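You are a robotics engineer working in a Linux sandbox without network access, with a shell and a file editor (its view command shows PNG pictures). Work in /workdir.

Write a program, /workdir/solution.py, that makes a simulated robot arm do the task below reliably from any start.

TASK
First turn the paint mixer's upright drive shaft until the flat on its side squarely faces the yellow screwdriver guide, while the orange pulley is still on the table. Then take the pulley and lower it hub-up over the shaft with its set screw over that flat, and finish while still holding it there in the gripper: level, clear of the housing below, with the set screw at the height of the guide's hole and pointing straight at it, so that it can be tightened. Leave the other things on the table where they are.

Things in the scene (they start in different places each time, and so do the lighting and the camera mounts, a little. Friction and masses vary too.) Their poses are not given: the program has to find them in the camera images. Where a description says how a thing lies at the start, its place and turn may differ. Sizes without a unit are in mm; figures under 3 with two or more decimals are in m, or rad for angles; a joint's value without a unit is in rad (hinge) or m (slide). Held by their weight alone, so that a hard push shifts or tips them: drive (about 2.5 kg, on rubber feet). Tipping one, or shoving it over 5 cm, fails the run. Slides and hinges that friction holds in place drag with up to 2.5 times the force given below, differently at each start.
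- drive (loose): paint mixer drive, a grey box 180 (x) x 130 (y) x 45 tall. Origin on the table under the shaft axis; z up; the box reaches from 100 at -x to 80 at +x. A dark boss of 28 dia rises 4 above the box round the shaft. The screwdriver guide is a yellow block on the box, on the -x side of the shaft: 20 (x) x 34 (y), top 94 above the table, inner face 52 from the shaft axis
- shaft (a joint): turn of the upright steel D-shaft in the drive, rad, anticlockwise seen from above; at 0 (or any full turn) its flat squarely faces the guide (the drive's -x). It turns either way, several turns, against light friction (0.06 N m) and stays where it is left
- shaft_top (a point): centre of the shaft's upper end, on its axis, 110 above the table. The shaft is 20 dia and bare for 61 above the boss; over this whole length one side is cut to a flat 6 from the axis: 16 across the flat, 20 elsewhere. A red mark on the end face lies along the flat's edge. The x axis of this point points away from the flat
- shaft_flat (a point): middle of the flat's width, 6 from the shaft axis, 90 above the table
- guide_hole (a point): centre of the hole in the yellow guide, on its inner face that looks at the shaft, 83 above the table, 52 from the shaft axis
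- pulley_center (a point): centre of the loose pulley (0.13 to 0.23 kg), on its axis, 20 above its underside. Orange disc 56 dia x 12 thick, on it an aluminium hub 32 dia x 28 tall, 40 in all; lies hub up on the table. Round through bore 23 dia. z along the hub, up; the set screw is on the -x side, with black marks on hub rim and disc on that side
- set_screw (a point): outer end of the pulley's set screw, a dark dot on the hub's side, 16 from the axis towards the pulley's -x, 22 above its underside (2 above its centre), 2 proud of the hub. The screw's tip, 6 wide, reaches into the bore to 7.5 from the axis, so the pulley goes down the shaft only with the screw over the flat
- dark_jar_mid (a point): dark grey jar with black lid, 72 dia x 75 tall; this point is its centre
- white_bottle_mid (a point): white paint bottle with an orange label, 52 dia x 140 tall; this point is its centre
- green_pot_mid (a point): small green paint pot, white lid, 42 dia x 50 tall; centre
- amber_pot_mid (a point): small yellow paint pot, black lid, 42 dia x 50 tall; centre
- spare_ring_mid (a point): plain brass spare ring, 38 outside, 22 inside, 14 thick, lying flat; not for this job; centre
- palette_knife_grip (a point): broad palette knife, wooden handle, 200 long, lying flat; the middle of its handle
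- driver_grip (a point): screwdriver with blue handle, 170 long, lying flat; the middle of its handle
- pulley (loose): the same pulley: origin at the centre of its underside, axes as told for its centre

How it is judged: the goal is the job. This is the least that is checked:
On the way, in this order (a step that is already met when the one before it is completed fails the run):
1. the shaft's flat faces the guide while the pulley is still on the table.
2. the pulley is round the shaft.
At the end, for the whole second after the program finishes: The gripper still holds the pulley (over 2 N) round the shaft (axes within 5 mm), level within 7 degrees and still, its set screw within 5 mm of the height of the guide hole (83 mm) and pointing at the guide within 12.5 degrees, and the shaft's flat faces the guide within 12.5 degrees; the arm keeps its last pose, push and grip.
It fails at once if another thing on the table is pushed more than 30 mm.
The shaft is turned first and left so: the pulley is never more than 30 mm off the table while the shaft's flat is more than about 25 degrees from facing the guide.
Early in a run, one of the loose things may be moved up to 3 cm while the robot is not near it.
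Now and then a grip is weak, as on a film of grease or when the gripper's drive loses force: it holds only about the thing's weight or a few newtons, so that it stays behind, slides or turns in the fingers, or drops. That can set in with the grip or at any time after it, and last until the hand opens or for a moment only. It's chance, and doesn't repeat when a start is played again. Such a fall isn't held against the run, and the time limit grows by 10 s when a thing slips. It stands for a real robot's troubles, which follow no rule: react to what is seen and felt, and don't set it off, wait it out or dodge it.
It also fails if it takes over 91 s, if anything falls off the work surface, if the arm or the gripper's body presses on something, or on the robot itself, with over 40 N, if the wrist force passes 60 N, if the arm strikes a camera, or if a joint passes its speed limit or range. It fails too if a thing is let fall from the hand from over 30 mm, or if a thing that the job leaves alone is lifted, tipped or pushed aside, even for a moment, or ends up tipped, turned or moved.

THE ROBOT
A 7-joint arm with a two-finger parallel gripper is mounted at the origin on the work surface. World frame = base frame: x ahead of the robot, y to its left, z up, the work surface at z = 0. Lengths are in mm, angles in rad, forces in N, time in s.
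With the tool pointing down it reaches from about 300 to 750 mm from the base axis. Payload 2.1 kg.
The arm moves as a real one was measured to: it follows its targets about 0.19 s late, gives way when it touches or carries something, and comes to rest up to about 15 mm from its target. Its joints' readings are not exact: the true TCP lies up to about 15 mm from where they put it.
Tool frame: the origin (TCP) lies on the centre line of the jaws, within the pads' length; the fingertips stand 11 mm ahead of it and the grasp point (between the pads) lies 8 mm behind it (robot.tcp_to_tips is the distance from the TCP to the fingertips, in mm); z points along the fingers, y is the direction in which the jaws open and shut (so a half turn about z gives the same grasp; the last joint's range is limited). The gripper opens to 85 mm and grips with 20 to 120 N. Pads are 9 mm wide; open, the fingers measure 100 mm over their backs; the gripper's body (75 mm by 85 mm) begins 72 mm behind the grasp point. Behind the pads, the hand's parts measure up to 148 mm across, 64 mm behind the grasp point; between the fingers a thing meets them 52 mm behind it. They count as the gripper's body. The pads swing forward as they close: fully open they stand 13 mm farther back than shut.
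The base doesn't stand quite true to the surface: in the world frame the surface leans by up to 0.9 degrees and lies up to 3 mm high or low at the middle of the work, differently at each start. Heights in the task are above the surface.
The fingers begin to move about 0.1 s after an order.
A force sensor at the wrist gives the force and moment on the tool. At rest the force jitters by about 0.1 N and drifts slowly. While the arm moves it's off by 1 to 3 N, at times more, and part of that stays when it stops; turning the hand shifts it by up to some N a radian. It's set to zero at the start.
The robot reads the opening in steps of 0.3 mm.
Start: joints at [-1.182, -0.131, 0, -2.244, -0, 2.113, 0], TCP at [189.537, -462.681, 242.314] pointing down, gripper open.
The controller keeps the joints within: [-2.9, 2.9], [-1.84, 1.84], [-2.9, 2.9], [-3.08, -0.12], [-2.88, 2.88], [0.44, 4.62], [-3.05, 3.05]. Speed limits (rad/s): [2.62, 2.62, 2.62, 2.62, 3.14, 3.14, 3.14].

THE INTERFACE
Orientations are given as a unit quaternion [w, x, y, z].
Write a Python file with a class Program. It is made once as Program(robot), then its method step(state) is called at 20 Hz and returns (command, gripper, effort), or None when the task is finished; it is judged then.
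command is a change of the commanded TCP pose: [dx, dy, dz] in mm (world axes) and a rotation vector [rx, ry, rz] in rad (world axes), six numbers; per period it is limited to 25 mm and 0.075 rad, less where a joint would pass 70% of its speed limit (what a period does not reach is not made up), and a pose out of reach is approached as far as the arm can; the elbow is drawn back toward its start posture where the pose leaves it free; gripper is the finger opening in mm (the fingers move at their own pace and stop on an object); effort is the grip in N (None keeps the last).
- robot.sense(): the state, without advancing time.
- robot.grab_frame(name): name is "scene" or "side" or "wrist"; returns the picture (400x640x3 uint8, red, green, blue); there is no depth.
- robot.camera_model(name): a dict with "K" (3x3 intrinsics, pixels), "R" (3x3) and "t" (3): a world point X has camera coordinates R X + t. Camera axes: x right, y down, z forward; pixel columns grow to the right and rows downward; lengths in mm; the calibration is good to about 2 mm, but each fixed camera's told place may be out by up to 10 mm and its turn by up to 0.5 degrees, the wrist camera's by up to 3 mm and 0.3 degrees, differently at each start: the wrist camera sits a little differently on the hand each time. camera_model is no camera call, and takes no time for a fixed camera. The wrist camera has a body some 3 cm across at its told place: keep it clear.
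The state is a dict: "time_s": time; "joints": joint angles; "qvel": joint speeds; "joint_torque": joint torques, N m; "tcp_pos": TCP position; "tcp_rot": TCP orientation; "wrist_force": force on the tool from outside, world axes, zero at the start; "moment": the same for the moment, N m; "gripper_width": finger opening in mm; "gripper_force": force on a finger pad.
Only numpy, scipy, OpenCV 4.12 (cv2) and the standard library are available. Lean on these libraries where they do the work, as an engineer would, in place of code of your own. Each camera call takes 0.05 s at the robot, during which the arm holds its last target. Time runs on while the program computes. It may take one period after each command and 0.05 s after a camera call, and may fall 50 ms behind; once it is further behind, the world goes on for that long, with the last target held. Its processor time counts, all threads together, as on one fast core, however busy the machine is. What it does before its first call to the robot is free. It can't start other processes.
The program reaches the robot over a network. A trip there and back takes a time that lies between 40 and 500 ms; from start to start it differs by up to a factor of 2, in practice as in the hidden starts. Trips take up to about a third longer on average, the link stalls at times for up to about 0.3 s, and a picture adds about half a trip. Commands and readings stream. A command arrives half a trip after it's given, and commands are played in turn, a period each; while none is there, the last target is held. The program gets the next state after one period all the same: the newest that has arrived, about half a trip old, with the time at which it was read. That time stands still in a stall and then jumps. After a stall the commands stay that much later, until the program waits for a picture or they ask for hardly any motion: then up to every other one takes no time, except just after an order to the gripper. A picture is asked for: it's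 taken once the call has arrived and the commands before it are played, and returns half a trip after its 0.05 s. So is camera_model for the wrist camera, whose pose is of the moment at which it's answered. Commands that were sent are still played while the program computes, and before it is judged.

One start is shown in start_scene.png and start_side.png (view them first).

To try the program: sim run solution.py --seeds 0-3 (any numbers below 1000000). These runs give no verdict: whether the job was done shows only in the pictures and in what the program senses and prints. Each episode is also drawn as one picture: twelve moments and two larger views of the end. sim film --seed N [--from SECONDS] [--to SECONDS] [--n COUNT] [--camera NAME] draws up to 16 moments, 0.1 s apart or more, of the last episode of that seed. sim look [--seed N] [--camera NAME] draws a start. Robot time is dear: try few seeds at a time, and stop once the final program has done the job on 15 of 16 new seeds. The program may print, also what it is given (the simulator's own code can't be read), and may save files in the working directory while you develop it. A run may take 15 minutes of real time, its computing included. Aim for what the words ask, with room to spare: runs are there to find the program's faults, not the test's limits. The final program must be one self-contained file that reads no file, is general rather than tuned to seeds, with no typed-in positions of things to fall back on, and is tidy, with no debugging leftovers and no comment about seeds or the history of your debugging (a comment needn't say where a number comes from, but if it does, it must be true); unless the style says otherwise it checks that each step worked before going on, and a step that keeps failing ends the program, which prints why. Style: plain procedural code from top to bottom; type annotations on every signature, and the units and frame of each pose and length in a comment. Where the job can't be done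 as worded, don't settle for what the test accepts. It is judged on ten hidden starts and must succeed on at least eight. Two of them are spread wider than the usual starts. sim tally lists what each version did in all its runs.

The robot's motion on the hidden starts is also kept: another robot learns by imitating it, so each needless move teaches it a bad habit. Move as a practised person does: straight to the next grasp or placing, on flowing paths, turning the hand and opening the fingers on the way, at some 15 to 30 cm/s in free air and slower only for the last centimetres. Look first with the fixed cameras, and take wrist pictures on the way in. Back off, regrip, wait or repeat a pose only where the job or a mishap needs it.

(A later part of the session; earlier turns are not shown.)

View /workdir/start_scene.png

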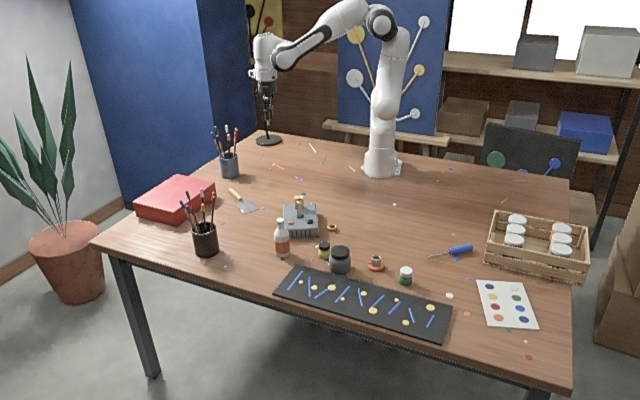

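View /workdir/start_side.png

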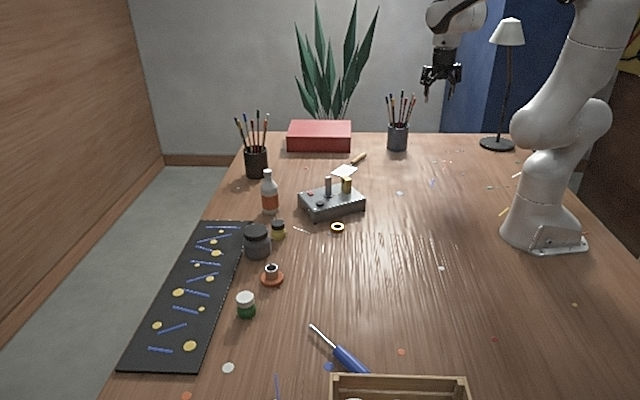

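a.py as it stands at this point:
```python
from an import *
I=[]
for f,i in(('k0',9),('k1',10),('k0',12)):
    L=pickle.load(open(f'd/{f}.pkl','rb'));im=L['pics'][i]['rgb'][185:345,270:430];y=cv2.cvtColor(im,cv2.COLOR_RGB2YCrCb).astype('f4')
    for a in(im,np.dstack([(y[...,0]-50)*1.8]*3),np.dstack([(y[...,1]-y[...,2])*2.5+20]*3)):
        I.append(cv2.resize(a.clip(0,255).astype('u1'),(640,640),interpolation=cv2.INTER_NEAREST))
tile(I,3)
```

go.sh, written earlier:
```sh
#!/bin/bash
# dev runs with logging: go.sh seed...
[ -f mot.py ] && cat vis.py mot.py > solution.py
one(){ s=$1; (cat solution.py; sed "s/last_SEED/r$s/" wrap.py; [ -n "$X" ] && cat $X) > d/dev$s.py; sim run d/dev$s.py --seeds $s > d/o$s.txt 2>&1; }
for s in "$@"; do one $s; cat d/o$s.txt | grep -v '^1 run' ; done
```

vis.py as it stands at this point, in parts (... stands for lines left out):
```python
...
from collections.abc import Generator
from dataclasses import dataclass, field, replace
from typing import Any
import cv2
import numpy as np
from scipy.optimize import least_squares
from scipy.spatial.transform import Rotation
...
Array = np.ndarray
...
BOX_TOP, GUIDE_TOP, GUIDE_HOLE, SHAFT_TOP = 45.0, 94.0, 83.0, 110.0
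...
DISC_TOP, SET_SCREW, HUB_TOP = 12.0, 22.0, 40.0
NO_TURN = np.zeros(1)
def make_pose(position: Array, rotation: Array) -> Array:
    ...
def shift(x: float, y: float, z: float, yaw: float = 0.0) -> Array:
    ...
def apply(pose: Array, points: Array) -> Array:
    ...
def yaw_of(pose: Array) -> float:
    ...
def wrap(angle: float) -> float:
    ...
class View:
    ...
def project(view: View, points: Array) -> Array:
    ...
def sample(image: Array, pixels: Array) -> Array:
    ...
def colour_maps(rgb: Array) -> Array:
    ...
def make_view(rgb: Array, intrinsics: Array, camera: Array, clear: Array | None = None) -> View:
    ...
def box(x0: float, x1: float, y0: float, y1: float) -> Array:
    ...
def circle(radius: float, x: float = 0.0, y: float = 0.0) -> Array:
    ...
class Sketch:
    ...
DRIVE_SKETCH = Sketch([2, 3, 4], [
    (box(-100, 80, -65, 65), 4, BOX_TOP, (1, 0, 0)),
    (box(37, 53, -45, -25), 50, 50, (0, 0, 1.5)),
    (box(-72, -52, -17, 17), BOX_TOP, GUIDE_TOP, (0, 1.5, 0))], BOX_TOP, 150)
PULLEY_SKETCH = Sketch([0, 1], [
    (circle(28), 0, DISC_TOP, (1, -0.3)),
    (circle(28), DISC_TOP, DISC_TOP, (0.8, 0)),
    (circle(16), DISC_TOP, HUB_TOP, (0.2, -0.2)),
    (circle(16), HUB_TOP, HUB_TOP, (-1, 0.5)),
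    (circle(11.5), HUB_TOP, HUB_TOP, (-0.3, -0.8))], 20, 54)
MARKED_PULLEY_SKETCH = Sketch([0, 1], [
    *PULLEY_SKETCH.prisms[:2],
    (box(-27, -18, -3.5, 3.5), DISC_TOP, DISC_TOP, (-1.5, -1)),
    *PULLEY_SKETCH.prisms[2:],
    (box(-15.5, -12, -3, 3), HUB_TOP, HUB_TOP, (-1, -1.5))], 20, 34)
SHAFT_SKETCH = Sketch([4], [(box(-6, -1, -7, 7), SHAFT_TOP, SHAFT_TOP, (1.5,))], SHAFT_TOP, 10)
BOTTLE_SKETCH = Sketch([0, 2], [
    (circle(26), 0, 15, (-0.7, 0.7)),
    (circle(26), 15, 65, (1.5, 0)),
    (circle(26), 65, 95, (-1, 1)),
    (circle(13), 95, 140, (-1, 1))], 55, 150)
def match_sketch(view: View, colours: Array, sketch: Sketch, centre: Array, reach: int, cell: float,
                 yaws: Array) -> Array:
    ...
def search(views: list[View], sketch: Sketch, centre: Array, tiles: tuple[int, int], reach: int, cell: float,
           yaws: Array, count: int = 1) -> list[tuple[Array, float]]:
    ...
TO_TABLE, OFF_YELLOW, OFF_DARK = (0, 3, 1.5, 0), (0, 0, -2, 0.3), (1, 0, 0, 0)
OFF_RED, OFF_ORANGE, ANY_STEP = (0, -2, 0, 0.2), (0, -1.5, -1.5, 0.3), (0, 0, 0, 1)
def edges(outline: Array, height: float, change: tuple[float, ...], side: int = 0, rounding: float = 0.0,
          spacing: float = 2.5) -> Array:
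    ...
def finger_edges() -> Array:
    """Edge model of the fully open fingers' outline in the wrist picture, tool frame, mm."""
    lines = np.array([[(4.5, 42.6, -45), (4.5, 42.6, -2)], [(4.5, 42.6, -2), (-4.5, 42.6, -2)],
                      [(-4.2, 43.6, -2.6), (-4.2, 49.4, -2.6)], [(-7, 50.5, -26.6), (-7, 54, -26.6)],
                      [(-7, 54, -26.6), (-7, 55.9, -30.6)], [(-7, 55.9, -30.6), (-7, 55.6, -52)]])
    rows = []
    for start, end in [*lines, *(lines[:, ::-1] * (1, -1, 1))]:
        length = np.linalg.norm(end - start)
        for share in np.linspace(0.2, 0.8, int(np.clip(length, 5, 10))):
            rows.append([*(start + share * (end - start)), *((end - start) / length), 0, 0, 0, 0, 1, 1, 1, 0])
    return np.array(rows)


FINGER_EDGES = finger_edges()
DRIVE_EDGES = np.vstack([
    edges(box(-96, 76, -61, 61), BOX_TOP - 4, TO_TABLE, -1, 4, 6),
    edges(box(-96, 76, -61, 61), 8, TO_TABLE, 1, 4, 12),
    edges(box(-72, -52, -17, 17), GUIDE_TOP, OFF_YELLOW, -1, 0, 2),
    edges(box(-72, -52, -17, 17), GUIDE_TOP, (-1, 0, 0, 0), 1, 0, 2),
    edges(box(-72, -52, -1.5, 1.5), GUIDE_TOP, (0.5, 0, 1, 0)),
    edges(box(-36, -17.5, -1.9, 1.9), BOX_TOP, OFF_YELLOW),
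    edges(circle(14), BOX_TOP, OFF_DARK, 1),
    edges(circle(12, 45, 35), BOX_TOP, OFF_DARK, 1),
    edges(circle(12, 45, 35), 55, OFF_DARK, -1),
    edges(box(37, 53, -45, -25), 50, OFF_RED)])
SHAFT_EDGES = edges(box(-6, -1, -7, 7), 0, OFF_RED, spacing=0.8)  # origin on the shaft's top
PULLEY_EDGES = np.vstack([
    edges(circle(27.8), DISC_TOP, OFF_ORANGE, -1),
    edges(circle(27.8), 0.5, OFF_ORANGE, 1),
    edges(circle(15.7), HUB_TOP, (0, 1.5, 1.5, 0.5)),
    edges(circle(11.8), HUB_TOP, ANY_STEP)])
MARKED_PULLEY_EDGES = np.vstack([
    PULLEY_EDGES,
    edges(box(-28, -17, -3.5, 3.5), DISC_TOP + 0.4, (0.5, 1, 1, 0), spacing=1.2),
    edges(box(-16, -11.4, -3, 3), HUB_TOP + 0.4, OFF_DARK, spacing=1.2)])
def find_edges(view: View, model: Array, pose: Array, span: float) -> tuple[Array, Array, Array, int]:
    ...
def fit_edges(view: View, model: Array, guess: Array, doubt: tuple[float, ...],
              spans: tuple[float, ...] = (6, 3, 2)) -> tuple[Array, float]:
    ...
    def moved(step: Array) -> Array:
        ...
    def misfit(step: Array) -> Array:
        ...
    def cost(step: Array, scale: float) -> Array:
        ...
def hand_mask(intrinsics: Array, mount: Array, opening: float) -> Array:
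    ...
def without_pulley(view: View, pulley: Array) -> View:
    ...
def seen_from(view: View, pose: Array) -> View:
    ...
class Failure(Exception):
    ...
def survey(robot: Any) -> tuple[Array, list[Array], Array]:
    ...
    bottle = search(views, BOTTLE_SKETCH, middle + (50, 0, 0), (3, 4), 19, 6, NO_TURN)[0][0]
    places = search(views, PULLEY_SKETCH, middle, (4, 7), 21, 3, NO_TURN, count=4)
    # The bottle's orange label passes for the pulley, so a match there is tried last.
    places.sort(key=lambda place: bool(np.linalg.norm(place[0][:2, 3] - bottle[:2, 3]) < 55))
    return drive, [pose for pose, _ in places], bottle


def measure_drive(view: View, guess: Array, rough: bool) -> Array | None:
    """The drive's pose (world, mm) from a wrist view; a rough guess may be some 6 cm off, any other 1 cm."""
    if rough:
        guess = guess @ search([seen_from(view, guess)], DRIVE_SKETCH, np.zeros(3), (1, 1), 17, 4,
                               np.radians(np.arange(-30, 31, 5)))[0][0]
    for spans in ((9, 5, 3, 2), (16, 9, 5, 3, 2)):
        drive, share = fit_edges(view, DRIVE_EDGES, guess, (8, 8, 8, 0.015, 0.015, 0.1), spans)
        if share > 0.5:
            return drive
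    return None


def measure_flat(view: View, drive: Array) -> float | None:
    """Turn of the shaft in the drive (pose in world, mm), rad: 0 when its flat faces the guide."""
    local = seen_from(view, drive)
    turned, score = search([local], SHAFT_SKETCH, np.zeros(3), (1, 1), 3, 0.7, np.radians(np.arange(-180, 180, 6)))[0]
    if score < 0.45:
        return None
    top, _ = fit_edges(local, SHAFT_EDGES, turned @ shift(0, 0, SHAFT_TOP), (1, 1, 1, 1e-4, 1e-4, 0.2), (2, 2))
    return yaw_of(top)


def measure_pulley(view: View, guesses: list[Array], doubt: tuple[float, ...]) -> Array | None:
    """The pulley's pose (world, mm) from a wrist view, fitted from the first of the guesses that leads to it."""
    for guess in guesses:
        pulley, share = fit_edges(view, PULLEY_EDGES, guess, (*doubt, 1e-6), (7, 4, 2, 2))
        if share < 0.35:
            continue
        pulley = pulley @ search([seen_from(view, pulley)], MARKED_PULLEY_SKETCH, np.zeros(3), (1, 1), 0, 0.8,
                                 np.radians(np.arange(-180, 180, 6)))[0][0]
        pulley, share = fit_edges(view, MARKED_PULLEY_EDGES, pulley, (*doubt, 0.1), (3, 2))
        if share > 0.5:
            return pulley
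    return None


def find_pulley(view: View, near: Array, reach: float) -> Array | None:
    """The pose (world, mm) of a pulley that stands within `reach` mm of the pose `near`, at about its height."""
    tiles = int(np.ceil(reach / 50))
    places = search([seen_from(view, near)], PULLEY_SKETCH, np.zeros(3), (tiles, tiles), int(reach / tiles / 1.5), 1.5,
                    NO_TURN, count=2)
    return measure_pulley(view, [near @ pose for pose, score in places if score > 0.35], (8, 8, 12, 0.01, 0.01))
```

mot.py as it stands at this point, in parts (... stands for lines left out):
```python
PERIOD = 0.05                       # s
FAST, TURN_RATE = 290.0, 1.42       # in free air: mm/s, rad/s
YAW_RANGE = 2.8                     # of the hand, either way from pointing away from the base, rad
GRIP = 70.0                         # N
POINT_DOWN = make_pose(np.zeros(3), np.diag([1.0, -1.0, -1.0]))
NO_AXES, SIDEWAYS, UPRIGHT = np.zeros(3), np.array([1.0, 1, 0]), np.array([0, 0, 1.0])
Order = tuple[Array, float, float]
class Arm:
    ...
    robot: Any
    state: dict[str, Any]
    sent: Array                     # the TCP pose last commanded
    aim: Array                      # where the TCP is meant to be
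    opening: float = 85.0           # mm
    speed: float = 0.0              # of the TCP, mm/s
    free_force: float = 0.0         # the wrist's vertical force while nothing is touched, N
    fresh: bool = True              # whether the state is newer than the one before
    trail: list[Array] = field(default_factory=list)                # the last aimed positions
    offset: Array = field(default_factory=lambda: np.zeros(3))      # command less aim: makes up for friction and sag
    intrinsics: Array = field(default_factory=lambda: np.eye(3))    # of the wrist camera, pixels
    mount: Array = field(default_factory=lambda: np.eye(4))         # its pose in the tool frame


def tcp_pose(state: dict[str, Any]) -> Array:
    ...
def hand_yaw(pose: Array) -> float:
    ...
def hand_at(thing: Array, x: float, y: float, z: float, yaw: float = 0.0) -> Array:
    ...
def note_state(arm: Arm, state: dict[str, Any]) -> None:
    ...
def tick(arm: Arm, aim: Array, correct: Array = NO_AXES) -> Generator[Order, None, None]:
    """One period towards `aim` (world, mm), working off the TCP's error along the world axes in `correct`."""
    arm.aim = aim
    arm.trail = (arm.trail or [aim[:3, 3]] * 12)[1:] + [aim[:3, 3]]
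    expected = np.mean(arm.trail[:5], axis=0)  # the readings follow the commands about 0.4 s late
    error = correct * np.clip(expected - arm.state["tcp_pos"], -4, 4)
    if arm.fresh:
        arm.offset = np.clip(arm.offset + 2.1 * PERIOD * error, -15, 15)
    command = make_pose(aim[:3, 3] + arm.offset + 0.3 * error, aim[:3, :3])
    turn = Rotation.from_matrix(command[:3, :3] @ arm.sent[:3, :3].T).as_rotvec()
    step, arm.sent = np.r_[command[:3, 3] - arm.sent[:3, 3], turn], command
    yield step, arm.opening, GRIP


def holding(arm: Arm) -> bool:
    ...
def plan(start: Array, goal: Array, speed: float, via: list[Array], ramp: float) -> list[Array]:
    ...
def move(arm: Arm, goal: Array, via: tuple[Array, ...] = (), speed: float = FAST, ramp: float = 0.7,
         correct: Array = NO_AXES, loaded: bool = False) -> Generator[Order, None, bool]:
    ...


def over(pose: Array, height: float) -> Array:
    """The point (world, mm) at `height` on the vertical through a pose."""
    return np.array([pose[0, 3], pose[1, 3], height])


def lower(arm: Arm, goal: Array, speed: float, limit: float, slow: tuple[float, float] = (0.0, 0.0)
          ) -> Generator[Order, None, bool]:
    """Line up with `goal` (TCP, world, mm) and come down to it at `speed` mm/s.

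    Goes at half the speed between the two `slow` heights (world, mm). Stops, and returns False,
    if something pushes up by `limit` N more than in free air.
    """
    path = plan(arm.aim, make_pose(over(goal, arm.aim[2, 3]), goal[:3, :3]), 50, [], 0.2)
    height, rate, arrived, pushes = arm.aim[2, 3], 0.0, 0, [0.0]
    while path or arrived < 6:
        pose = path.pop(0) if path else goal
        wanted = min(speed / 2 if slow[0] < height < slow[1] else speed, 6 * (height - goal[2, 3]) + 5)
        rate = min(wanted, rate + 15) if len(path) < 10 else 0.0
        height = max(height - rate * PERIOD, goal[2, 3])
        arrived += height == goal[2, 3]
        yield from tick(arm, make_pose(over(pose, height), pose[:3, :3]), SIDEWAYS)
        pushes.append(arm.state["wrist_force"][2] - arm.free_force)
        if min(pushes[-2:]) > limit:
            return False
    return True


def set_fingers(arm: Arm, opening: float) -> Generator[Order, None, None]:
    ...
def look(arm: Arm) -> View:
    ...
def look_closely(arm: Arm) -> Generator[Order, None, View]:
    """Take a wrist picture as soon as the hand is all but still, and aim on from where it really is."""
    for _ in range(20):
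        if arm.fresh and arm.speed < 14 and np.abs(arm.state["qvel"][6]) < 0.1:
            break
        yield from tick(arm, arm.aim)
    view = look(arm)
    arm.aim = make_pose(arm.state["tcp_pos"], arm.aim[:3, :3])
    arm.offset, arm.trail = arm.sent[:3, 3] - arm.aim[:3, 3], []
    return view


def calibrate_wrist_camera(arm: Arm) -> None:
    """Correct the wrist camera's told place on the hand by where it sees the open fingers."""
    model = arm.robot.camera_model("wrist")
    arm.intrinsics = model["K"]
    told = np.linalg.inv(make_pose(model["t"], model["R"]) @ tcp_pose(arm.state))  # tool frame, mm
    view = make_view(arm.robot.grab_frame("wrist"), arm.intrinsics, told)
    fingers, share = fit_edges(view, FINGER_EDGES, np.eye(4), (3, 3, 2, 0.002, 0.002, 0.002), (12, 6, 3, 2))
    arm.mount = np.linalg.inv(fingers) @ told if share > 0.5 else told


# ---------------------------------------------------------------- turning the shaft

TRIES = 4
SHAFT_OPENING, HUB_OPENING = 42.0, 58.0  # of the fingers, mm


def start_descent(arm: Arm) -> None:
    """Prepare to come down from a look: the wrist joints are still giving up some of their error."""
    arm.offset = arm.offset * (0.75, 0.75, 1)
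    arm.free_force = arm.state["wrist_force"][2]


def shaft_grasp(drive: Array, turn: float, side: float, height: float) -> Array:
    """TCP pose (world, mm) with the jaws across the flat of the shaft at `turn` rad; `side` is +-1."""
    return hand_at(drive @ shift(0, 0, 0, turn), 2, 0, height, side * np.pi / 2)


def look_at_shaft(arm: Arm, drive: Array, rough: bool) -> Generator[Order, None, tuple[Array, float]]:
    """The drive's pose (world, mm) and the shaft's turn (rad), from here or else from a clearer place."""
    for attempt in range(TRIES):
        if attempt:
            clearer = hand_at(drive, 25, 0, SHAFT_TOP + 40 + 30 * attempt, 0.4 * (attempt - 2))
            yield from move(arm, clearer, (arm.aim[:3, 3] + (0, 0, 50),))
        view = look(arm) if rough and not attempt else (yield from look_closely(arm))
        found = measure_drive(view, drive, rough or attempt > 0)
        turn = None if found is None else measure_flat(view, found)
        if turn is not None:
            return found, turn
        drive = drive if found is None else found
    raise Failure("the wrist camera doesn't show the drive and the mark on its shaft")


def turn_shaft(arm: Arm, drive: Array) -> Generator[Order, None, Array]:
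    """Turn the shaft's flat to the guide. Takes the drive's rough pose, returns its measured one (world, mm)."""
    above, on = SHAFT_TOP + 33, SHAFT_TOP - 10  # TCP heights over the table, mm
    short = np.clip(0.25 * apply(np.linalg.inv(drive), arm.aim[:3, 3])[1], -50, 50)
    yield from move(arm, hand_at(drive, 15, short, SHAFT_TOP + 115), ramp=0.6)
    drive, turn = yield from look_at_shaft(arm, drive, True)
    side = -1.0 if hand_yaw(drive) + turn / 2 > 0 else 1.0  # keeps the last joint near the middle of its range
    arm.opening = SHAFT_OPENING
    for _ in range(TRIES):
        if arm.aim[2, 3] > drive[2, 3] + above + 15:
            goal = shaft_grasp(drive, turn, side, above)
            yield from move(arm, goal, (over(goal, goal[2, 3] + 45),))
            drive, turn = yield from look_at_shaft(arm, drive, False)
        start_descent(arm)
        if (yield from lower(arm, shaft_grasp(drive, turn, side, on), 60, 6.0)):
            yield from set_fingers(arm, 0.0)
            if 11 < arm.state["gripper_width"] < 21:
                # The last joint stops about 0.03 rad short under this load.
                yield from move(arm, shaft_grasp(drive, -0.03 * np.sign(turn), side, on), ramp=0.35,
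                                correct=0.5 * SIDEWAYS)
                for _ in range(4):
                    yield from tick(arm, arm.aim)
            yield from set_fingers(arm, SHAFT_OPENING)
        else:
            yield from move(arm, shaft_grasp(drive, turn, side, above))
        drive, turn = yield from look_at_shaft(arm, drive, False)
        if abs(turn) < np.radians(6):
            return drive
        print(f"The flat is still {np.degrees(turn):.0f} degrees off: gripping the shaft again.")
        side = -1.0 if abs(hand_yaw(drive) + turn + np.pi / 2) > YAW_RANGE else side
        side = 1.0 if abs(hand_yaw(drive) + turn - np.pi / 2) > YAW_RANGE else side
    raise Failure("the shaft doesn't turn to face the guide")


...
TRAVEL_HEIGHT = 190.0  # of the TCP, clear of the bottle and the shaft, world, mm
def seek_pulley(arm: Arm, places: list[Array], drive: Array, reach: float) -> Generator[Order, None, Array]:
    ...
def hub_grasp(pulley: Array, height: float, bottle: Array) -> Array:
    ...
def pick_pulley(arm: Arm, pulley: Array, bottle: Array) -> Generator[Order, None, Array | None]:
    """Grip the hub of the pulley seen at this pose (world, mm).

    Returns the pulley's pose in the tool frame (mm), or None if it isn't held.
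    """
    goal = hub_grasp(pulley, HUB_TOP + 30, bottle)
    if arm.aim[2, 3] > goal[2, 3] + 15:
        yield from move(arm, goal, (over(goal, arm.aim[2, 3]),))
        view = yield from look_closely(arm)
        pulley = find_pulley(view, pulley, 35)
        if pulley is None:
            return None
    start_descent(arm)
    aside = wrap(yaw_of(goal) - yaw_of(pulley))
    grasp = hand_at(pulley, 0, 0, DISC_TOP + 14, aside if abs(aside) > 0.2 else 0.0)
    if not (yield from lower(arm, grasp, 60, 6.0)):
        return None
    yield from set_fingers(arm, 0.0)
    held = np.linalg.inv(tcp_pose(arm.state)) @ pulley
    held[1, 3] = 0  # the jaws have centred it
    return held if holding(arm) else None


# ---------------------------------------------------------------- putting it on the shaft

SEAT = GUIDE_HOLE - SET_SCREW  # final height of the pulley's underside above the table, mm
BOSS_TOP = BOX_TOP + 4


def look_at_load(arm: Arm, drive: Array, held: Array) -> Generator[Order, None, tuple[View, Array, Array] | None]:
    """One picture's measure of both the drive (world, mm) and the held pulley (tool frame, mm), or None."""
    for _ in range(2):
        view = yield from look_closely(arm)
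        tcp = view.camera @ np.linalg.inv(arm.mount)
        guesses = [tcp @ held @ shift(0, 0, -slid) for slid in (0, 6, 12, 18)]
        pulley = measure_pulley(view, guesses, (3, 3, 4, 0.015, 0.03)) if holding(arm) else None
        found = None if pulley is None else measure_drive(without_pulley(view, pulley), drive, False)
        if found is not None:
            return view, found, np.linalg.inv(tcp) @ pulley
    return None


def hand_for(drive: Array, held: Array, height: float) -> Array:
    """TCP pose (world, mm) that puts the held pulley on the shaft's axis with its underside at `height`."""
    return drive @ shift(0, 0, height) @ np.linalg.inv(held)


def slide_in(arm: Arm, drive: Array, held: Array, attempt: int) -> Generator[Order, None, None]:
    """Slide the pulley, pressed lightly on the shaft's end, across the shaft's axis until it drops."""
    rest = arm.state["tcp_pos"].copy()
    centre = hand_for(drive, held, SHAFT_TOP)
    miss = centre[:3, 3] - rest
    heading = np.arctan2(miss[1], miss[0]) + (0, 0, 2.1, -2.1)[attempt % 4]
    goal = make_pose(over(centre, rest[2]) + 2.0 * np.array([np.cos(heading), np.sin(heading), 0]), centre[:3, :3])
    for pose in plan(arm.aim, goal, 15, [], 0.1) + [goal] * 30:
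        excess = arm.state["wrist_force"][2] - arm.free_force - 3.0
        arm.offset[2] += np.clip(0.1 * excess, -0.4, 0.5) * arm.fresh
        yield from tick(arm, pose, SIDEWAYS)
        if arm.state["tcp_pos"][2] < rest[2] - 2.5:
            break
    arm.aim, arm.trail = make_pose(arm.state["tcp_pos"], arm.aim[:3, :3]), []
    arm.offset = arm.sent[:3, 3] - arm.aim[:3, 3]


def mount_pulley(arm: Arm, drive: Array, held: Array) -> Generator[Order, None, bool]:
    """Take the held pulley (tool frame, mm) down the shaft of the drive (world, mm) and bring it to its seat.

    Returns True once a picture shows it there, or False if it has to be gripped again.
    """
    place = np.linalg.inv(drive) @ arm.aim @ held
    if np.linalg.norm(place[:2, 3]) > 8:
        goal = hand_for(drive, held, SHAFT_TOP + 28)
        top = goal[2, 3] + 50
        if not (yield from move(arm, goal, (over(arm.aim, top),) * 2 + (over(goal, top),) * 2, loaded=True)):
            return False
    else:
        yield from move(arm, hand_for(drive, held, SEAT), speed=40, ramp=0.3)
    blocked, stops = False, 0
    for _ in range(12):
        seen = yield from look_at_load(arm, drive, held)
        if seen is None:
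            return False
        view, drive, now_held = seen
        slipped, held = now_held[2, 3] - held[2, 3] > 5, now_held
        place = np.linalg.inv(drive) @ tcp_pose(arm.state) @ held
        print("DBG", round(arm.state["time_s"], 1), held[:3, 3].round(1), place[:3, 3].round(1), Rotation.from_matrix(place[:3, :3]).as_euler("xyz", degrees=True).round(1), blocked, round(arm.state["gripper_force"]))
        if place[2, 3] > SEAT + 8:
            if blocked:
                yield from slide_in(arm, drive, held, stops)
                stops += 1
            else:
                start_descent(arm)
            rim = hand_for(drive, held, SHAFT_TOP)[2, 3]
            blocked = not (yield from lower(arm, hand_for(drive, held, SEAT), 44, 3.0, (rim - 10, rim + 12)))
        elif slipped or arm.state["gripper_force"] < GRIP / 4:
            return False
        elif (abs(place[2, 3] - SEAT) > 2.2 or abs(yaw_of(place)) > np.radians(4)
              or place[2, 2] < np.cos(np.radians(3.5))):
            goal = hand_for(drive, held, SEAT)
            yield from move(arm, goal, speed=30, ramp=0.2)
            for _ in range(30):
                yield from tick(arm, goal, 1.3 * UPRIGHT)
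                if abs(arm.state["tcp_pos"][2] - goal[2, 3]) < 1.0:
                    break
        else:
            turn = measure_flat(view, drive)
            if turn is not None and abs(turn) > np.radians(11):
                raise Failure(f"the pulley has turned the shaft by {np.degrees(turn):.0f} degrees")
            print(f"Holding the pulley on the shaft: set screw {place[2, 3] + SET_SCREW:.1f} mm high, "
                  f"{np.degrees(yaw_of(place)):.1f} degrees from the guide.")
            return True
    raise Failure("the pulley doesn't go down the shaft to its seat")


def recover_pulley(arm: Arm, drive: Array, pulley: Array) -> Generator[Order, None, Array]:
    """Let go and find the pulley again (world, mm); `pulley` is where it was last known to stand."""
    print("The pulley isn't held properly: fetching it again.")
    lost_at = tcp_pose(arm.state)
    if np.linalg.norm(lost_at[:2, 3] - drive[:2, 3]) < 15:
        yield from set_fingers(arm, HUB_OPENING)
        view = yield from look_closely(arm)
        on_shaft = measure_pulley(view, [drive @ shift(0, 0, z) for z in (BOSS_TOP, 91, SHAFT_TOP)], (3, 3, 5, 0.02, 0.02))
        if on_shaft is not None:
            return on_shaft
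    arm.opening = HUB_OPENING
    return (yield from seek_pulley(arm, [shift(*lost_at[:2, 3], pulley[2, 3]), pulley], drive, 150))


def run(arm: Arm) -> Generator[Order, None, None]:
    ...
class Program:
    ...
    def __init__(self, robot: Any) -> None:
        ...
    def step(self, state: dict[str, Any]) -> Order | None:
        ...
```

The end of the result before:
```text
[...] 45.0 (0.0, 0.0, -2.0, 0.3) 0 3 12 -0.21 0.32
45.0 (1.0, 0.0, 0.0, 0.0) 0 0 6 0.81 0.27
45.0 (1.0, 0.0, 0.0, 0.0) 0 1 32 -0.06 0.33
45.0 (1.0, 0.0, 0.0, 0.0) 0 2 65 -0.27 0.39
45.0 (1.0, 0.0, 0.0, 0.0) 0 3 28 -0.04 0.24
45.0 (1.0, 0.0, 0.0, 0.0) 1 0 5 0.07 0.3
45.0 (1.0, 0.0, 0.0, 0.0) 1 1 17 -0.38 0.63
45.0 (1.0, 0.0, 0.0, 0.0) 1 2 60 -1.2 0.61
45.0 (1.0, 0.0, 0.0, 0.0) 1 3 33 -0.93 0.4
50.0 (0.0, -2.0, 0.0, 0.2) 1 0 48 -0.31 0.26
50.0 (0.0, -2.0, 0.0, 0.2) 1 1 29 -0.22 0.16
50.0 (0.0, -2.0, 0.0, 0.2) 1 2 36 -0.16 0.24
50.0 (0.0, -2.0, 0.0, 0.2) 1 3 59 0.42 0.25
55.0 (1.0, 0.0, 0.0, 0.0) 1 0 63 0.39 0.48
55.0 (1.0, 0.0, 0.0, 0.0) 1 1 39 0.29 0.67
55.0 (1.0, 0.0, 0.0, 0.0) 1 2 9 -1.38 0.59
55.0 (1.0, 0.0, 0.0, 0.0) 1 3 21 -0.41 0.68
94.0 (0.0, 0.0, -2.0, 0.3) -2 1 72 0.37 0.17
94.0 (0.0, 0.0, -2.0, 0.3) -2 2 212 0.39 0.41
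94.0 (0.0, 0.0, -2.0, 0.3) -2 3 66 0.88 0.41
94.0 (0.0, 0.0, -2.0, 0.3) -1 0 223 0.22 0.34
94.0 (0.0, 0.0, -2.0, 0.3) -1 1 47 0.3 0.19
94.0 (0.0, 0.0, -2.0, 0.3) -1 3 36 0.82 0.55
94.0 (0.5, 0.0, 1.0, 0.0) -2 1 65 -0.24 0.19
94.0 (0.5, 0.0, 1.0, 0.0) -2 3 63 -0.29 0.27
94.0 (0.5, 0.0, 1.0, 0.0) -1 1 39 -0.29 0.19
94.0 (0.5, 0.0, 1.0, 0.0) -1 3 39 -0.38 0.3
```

```bash
cd /workdir; python3 - <<'E'
s=open('vis.py').read()
s=s.replace("    edges(circle(12, 45, 35), BOX_TOP, OFF_DARK, 1),\n","").replace("edges(box(-72, -52, -17, 17), GUIDE_TOP","edges(box(-72.2, -51.8, -17.2, 17.2), GUIDE_TOP")
s=s.replace("box(-6, -1, -7, 7), 0, OFF_RED","box(-6, -1, -7, 7), 0.7, OFF_RED")
a=s.index("def measure_drive");b=s.index("def measure_flat")
s=s[:a]+'''def measure_drive(view: View, guess: Array, rough: bool = False) -> Array | None:
    """The drive's pose (world, mm) from a wrist view; a rough guess may be some 6 cm off, any other 1 cm."""
    if rough:
        guess = guess @ search([seen_from(view, guess)], DRIVE_SKETCH, np.zeros(3), (1, 1), 17, 4,
                               np.radians(np.arange(-30, 31, 5)))[0][0]
    for spans in ((9, 5, 3, 2), (16, 9, 5, 3, 2)):
        drive, share = fit_edges(view, DRIVE_EDGES, guess, (8, 8, 8, 0.015, 0.015, 0.1), spans)
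        if share > 0.55:
            return drive
    return None if rough else measure_drive(view, guess, True)


'''+s[b:]
a=s.index("def measure_pulley")
s=s[:a]+'''def find_pulley(view: View, near: Array, reach: float) -> Array | None:
    """The pose (world, mm) of a pulley that stands within `reach` mm of the pose `near`, at about its height."""
    tiles, doubt = int(np.ceil(reach / 50)), (8, 8, 12, 0.012, 0.012)
    for place, score in search([seen_from(view, near)], PULLEY_SKETCH, np.zeros(3), (tiles, tiles),
                               int(reach / tiles / 1.5), 1.5, NO_TURN, count=3):
        if score < 0.3:
            break
        pulley, _ = fit_edges(view, PULLEY_EDGES, near @ place, (*doubt, 1e-6), (7, 4, 2))
        pulley = pulley @ search([seen_from(view, pulley)], MARKED_PULLEY_SKETCH, np.zeros(3), (1, 1), 0, 0.8,
                                 np.radians(np.arange(-180, 180, 6)))[0][0]
        pulley, share = fit_edges(view, MARKED_PULLEY_EDGES, pulley, (*doubt, 0.1), (3, 2))
        if share > 0.55:
            return pulley
    return None


def measure_load(view: View, tcp: Array, held: Array) -> Array | None:
    """The held pulley's pose in the tool frame (mm); it may have slid or swung between the pads since `held`.

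    `tcp` is the hand's pose in the view (world, mm).
    """
    best, best_share = None, 0.5
    for slid in (0, 6, -6, 12, 18):
        for swung in (0, 0.17, -0.17, 0.34, -0.34):
            slip = make_pose(np.array([0, 0, slid]), Rotation.from_euler("y", swung).as_matrix())
            pulley, share = fit_edges(view, MARKED_PULLEY_EDGES, tcp @ slip @ held, (4, 1.5, 5, 0.015, 0.1, 0.1),
                                      (9, 5, 3, 2))
            if share > best_share:
                best, best_share = np.linalg.inv(tcp) @ pulley, share
            if share > 0.72:
                return best
    return best
'''
open('vis.py','w').write(s)

s=open('mot.py').read()
s=s.replace("    fresh: bool","    ahead: float = 0.0              # how far along the fingers the point lies that is steered, mm\n    fresh: bool")
s=s.replace('''def tick(''','''def reached(arm: Arm) -> Array:
    """The TCP's position (world, mm), counting in how far the hand's unwanted tilt moves the steered point."""
    return arm.state["tcp_pos"] + arm.ahead * (tcp_pose(arm.state)[:3, 2] - arm.aim[:3, 2])


def tick(''')
s=s.replace('np.clip(expected - arm.state["tcp_pos"], -4, 4)','np.clip(expected - reached(arm), -4, 4)')
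a=s.index("def look(");b=s.index("def calibrate")
s=s[:a]+'''def look(arm: Arm, calm: float = 12.0) -> Generator[Order, None, View]:
    """Take a wrist picture as soon as the hand has slowed to `calm` mm/s."""
    for _ in range(20):
        if arm.fresh and arm.speed < calm and abs(arm.state["qvel"][6]) < calm / 120:
            break
        yield from tick(arm, arm.aim)
    before = tcp_pose(arm.state)
    rgb = arm.robot.grab_frame("wrist")
    note_state(arm, arm.robot.sense())
    after = tcp_pose(arm.state)
    between = Rotation.from_matrix([before[:3, :3], after[:3, :3]]).mean().as_matrix()
    tcp = make_pose((before[:3, 3] + after[:3, 3]) / 2, between)  # the picture falls between the two readings
    clear = hand_mask(arm.intrinsics, arm.mount, arm.state["gripper_width"])
    return make_view(rgb, arm.intrinsics, tcp @ arm.mount, clear)


'''+s[b:]
a=s.index("def start_descent");b=s.index("def shaft_grasp")
s=s[:a]+s[b:]
s=s.replace('''def lower(''','''def start_afresh(arm: Arm) -> None:
    """Aim on from where the hand has really come to rest, in free air."""
    arm.aim, arm.trail = make_pose(reached(arm), arm.aim[:3, :3]), []
    arm.offset = (arm.sent[:3, 3] - arm.aim[:3, 3]) * (0.75, 0.75, 0.6)  # some of the error goes once it moves
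    arm.free_force = arm.state["wrist_force"][2]


def lower(''')
s=s.replace("start_descent","start_afresh").replace("look_closely(arm)","look(arm)")
s=s.replace('''        if min(pushes[-2:]) > limit:
            return False''','''        if min(pushes[-2:]) > limit:
            arm.aim = make_pose(over(arm.aim, max(height, arm.state["tcp_pos"][2] - 4)), arm.aim[:3, :3])
            yield from tick(arm, arm.aim)
            return False''')
s=s.replace('''        view = look(arm) if rough and not attempt else (yield from look(arm))
''','''        view = yield from look(arm, 80 if rough and not attempt else 12)
''').replace("measure_drive(view, drive, rough or attempt > 0)","measure_drive(view, drive, rough)")
s=s.replace("        view = look(arm)\n","        view = yield from look(arm, 80)\n")
a=s.index("def look_at_load");b=s.index("def hand_for")
s=s[:a]+'''def look_at_load(arm: Arm, drive: Array, held: Array) -> Generator[Order, None, tuple[View, Array, Array] | None]:
    """One picture's measure of both the drive (world, mm) and the held pulley (tool frame, mm), or None."""
    for _ in range(2):
        view = yield from look(arm, 9)
        if not holding(arm):
            return None
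        tcp = view.camera @ np.linalg.inv(arm.mount)
        load = measure_load(view, tcp, held)
        found = None if load is None else measure_drive(without_pulley(view, tcp @ load), drive)
        if found is not None:
            return view, found, load
    return None


'''+s[b:]
a=s.index("def slide_in");b=s.index("def mount_pulley")
s=s[:a]+'''def slide_in(arm: Arm, drive: Array, held: Array, attempt: int) -> Generator[Order, None, None]:
    """Slide the pulley, pressed lightly on the shaft's end, across the shaft's axis until it drops."""
    rest = reached(arm)
    centre = hand_for(drive, held, (np.linalg.inv(drive) @ tcp_pose(arm.state) @ held)[2, 3])
    miss = centre[:3, 3] - rest
    heading = np.arctan2(miss[1], miss[0]) + (0, 0, 2.1, -2.1)[attempt % 4]
    height = arm.aim[2, 3]
    goal = make_pose(over(centre, height) + 1.5 * np.array([np.cos(heading), np.sin(heading), 0]), centre[:3, :3])
    for pose in plan(arm.aim, goal, 15, [], 0.1) + [goal] * 30:
        excess = arm.state["wrist_force"][2] - arm.free_force - 2.5
        height += np.clip(0.12 * excess, -0.3, 0.6) * arm.fresh
        yield from tick(arm, make_pose(over(pose, height), pose[:3, :3]), SIDEWAYS)
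        if arm.state["tcp_pos"][2] < rest[2] - 2 and excess < 0:
            return


'''+s[b:]
s=s.replace("        slipped, held = now_held[2, 3] - held[2, 3] > 5, now_held\n","        slipped, held = np.linalg.norm(now_held[:3, 3] - held[:3, 3]) > 4, now_held\n        arm.ahead = held[2, 3]\n")
s=s.replace("GRIP / 4","0.75 * GRIP")
s=s.replace('''        on_shaft = measure_pulley(view, [drive @ shift(0, 0, z) for z in (BOSS_TOP, 91, SHAFT_TOP)], (3, 3, 5, 0.02, 0.02))
        if on_shaft is not None:
            return on_shaft
''','''        for height in (BOSS_TOP, 90, SHAFT_TOP):
            on_shaft = find_pulley(view, drive @ shift(0, 0, height), 10)
            if on_shaft is not None:
                return on_shaft
''')
open('mot.py','w').write(s)
E
./go.sh 1 2 3; python3 an.py 3
```

View /workdir/d/m2.png

```text
seed 1: ran (25.11 s, 0.97 s of it while the program computed)
  peaks (forces smoothed over 0.04 s; joint_speed as a share of its limit): {'wrist_N': 6.25, 'joint_speed': 0.46}
  printed:
    DBG 19.1 [ 0.5  0.2 29.4] [ -6.1   1.2 133.9] [1.7 0.7 0.4] False 72
    DBG 20.8 [ 0.2  0.  28.6] [  2.1  -2.5 109.6] [0.5 0.2 0.7] True 72
    DBG 23.7 [ 0.9 -0.2 30.5] [ 1.3 -0.6 60.9] [-0.3  0.9  1.1] False 72
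    Holding the pulley on the shaft: set screw 82.9 mm high, 1.1 degrees from the guide.
seed 1 drawn, picture: /workdir/pics/film_19_1.png
seed 2: ran (24.6 s, 0.58 s of it while the program computed)
  peaks (forces smoothed over 0.04 s; joint_speed as a share of its limit): {'wrist_N': 7.48, 'joint_speed': 0.44}
  printed:
    DBG 20.4 [-0.7 -0.8 27.7] [-11.8   3.3 133.9] [-0.9 -0.  -0.9] False 72
    DBG 23.2 [-0.7 -1.1 28.1] [ 1.8 -0.5 60.9] [-0.3  2.1  0.4] False 72
    Holding the pulley on the shaft: set screw 82.9 mm high, 0.4 degrees from the guide.
seed 2 drawn, picture: /workdir/pics/film_20_2.png
seed 3: ran (25.27 s, 0.72 s of it while the program computed)
  peaks (forces smoothed over 0.04 s; joint_speed as a share of its limit): {'wrist_N': 10.02, 'joint_speed': 0.43}
  printed:
    DBG 21.1 [-2.7 -0.3 27. ] [-10.9   0.3 134.7] [ 0.4 -0.  -2.1] False 71
    DBG 23.9 [-2.8 -0.4 27.3] [ 1.8 -1.  61.5] [-1.1  1.8 -0.4] False 71
    Holding the pulley on the shaft: set screw 83.5 mm high, -0.4 degrees from the guide.
seed 3 drawn, picture: /workdir/pics/film_21_3.png
2 0.0 FINGER_EDGES [-1.41 -0.37 -3.65 -0.02 -0.02 -0.04] 0.89 
3 4.19 DRIVE_EDGES [562.63 269.86  -0.38  -1.65  -2.04  18.68] 0.94 [557.91 271.6  109.5 ]
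3 4.19 SHAFT_EDGES [  0.61  -0.19 109.79   0.    -0.   149.62] 0.98 
4 6.03 DRIVE_EDGES [565.32 271.83  -6.55  -1.52  -2.01  19.32] 0.08 [560.72 273.3  103.34]
4 6.03 DRIVE_EDGES [572.2  267.68  31.93  -0.63  -1.84  19.15] 0.12 [568.47 267.67 141.86]
4 6.03 DRIVE_EDGES [541.06 275.54  -0.14  -1.24  -2.58  18.69] 0.89 [535.61 276.21 109.73]
4 6.03 SHAFT_EDGES [  0.83  -0.08 109.73   0.     0.   150.25] 0.85 
5 11.08 DRIVE_EDGES [539.54 274.92   0.83  -0.68  -2.27  19.35] 0.82 [534.99 274.71 110.73]
5 11.08 SHAFT_EDGES [  0.78  -0.01 109.45   0.     0.     0.11] 0.98 
6 13.72 PULLEY_EDGES [ 691.46 -162.6    -3.44   -0.92   -0.97    0.01] 0.79 
6 13.72 MARKED_PULLEY_EDGES [ 691.72 -162.73   -3.16    1.92    0.13 -136.23] 0.79 
7 15.96 PULLEY_EDGES [ 688.42 -161.14   -1.01    1.87    0.28 -136.22] 0.75 
7 15.96 MARKED_PULLEY_EDGES [ 688.81 -160.6    -0.25    1.73    0.62 -136.09] 0.74 
8 21.09 MARKED_PULLEY_EDGES [526.21 272.28 134.59  -0.6   -2.1   16.63] 0.82 
8 21.09 DRIVE_EDGES [542.03 274.73   0.2   -1.21  -2.06  18.85] 0.98 [537.53 275.64 110.11]
9 23.88 MARKED_PULLEY_EDGES [540.02 275.94  61.97  -2.26  -0.45  18.54] 0.76 
9 23.88 DRIVE_EDGES [540.68 275.93   0.39  -1.16  -2.25  19.01] 0.96 [535.87 276.63 110.28]
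9 23.88 SHAFT_EDGES [  0.72  -0.34 109.88  -0.     0.    -0.33] 0.88
```

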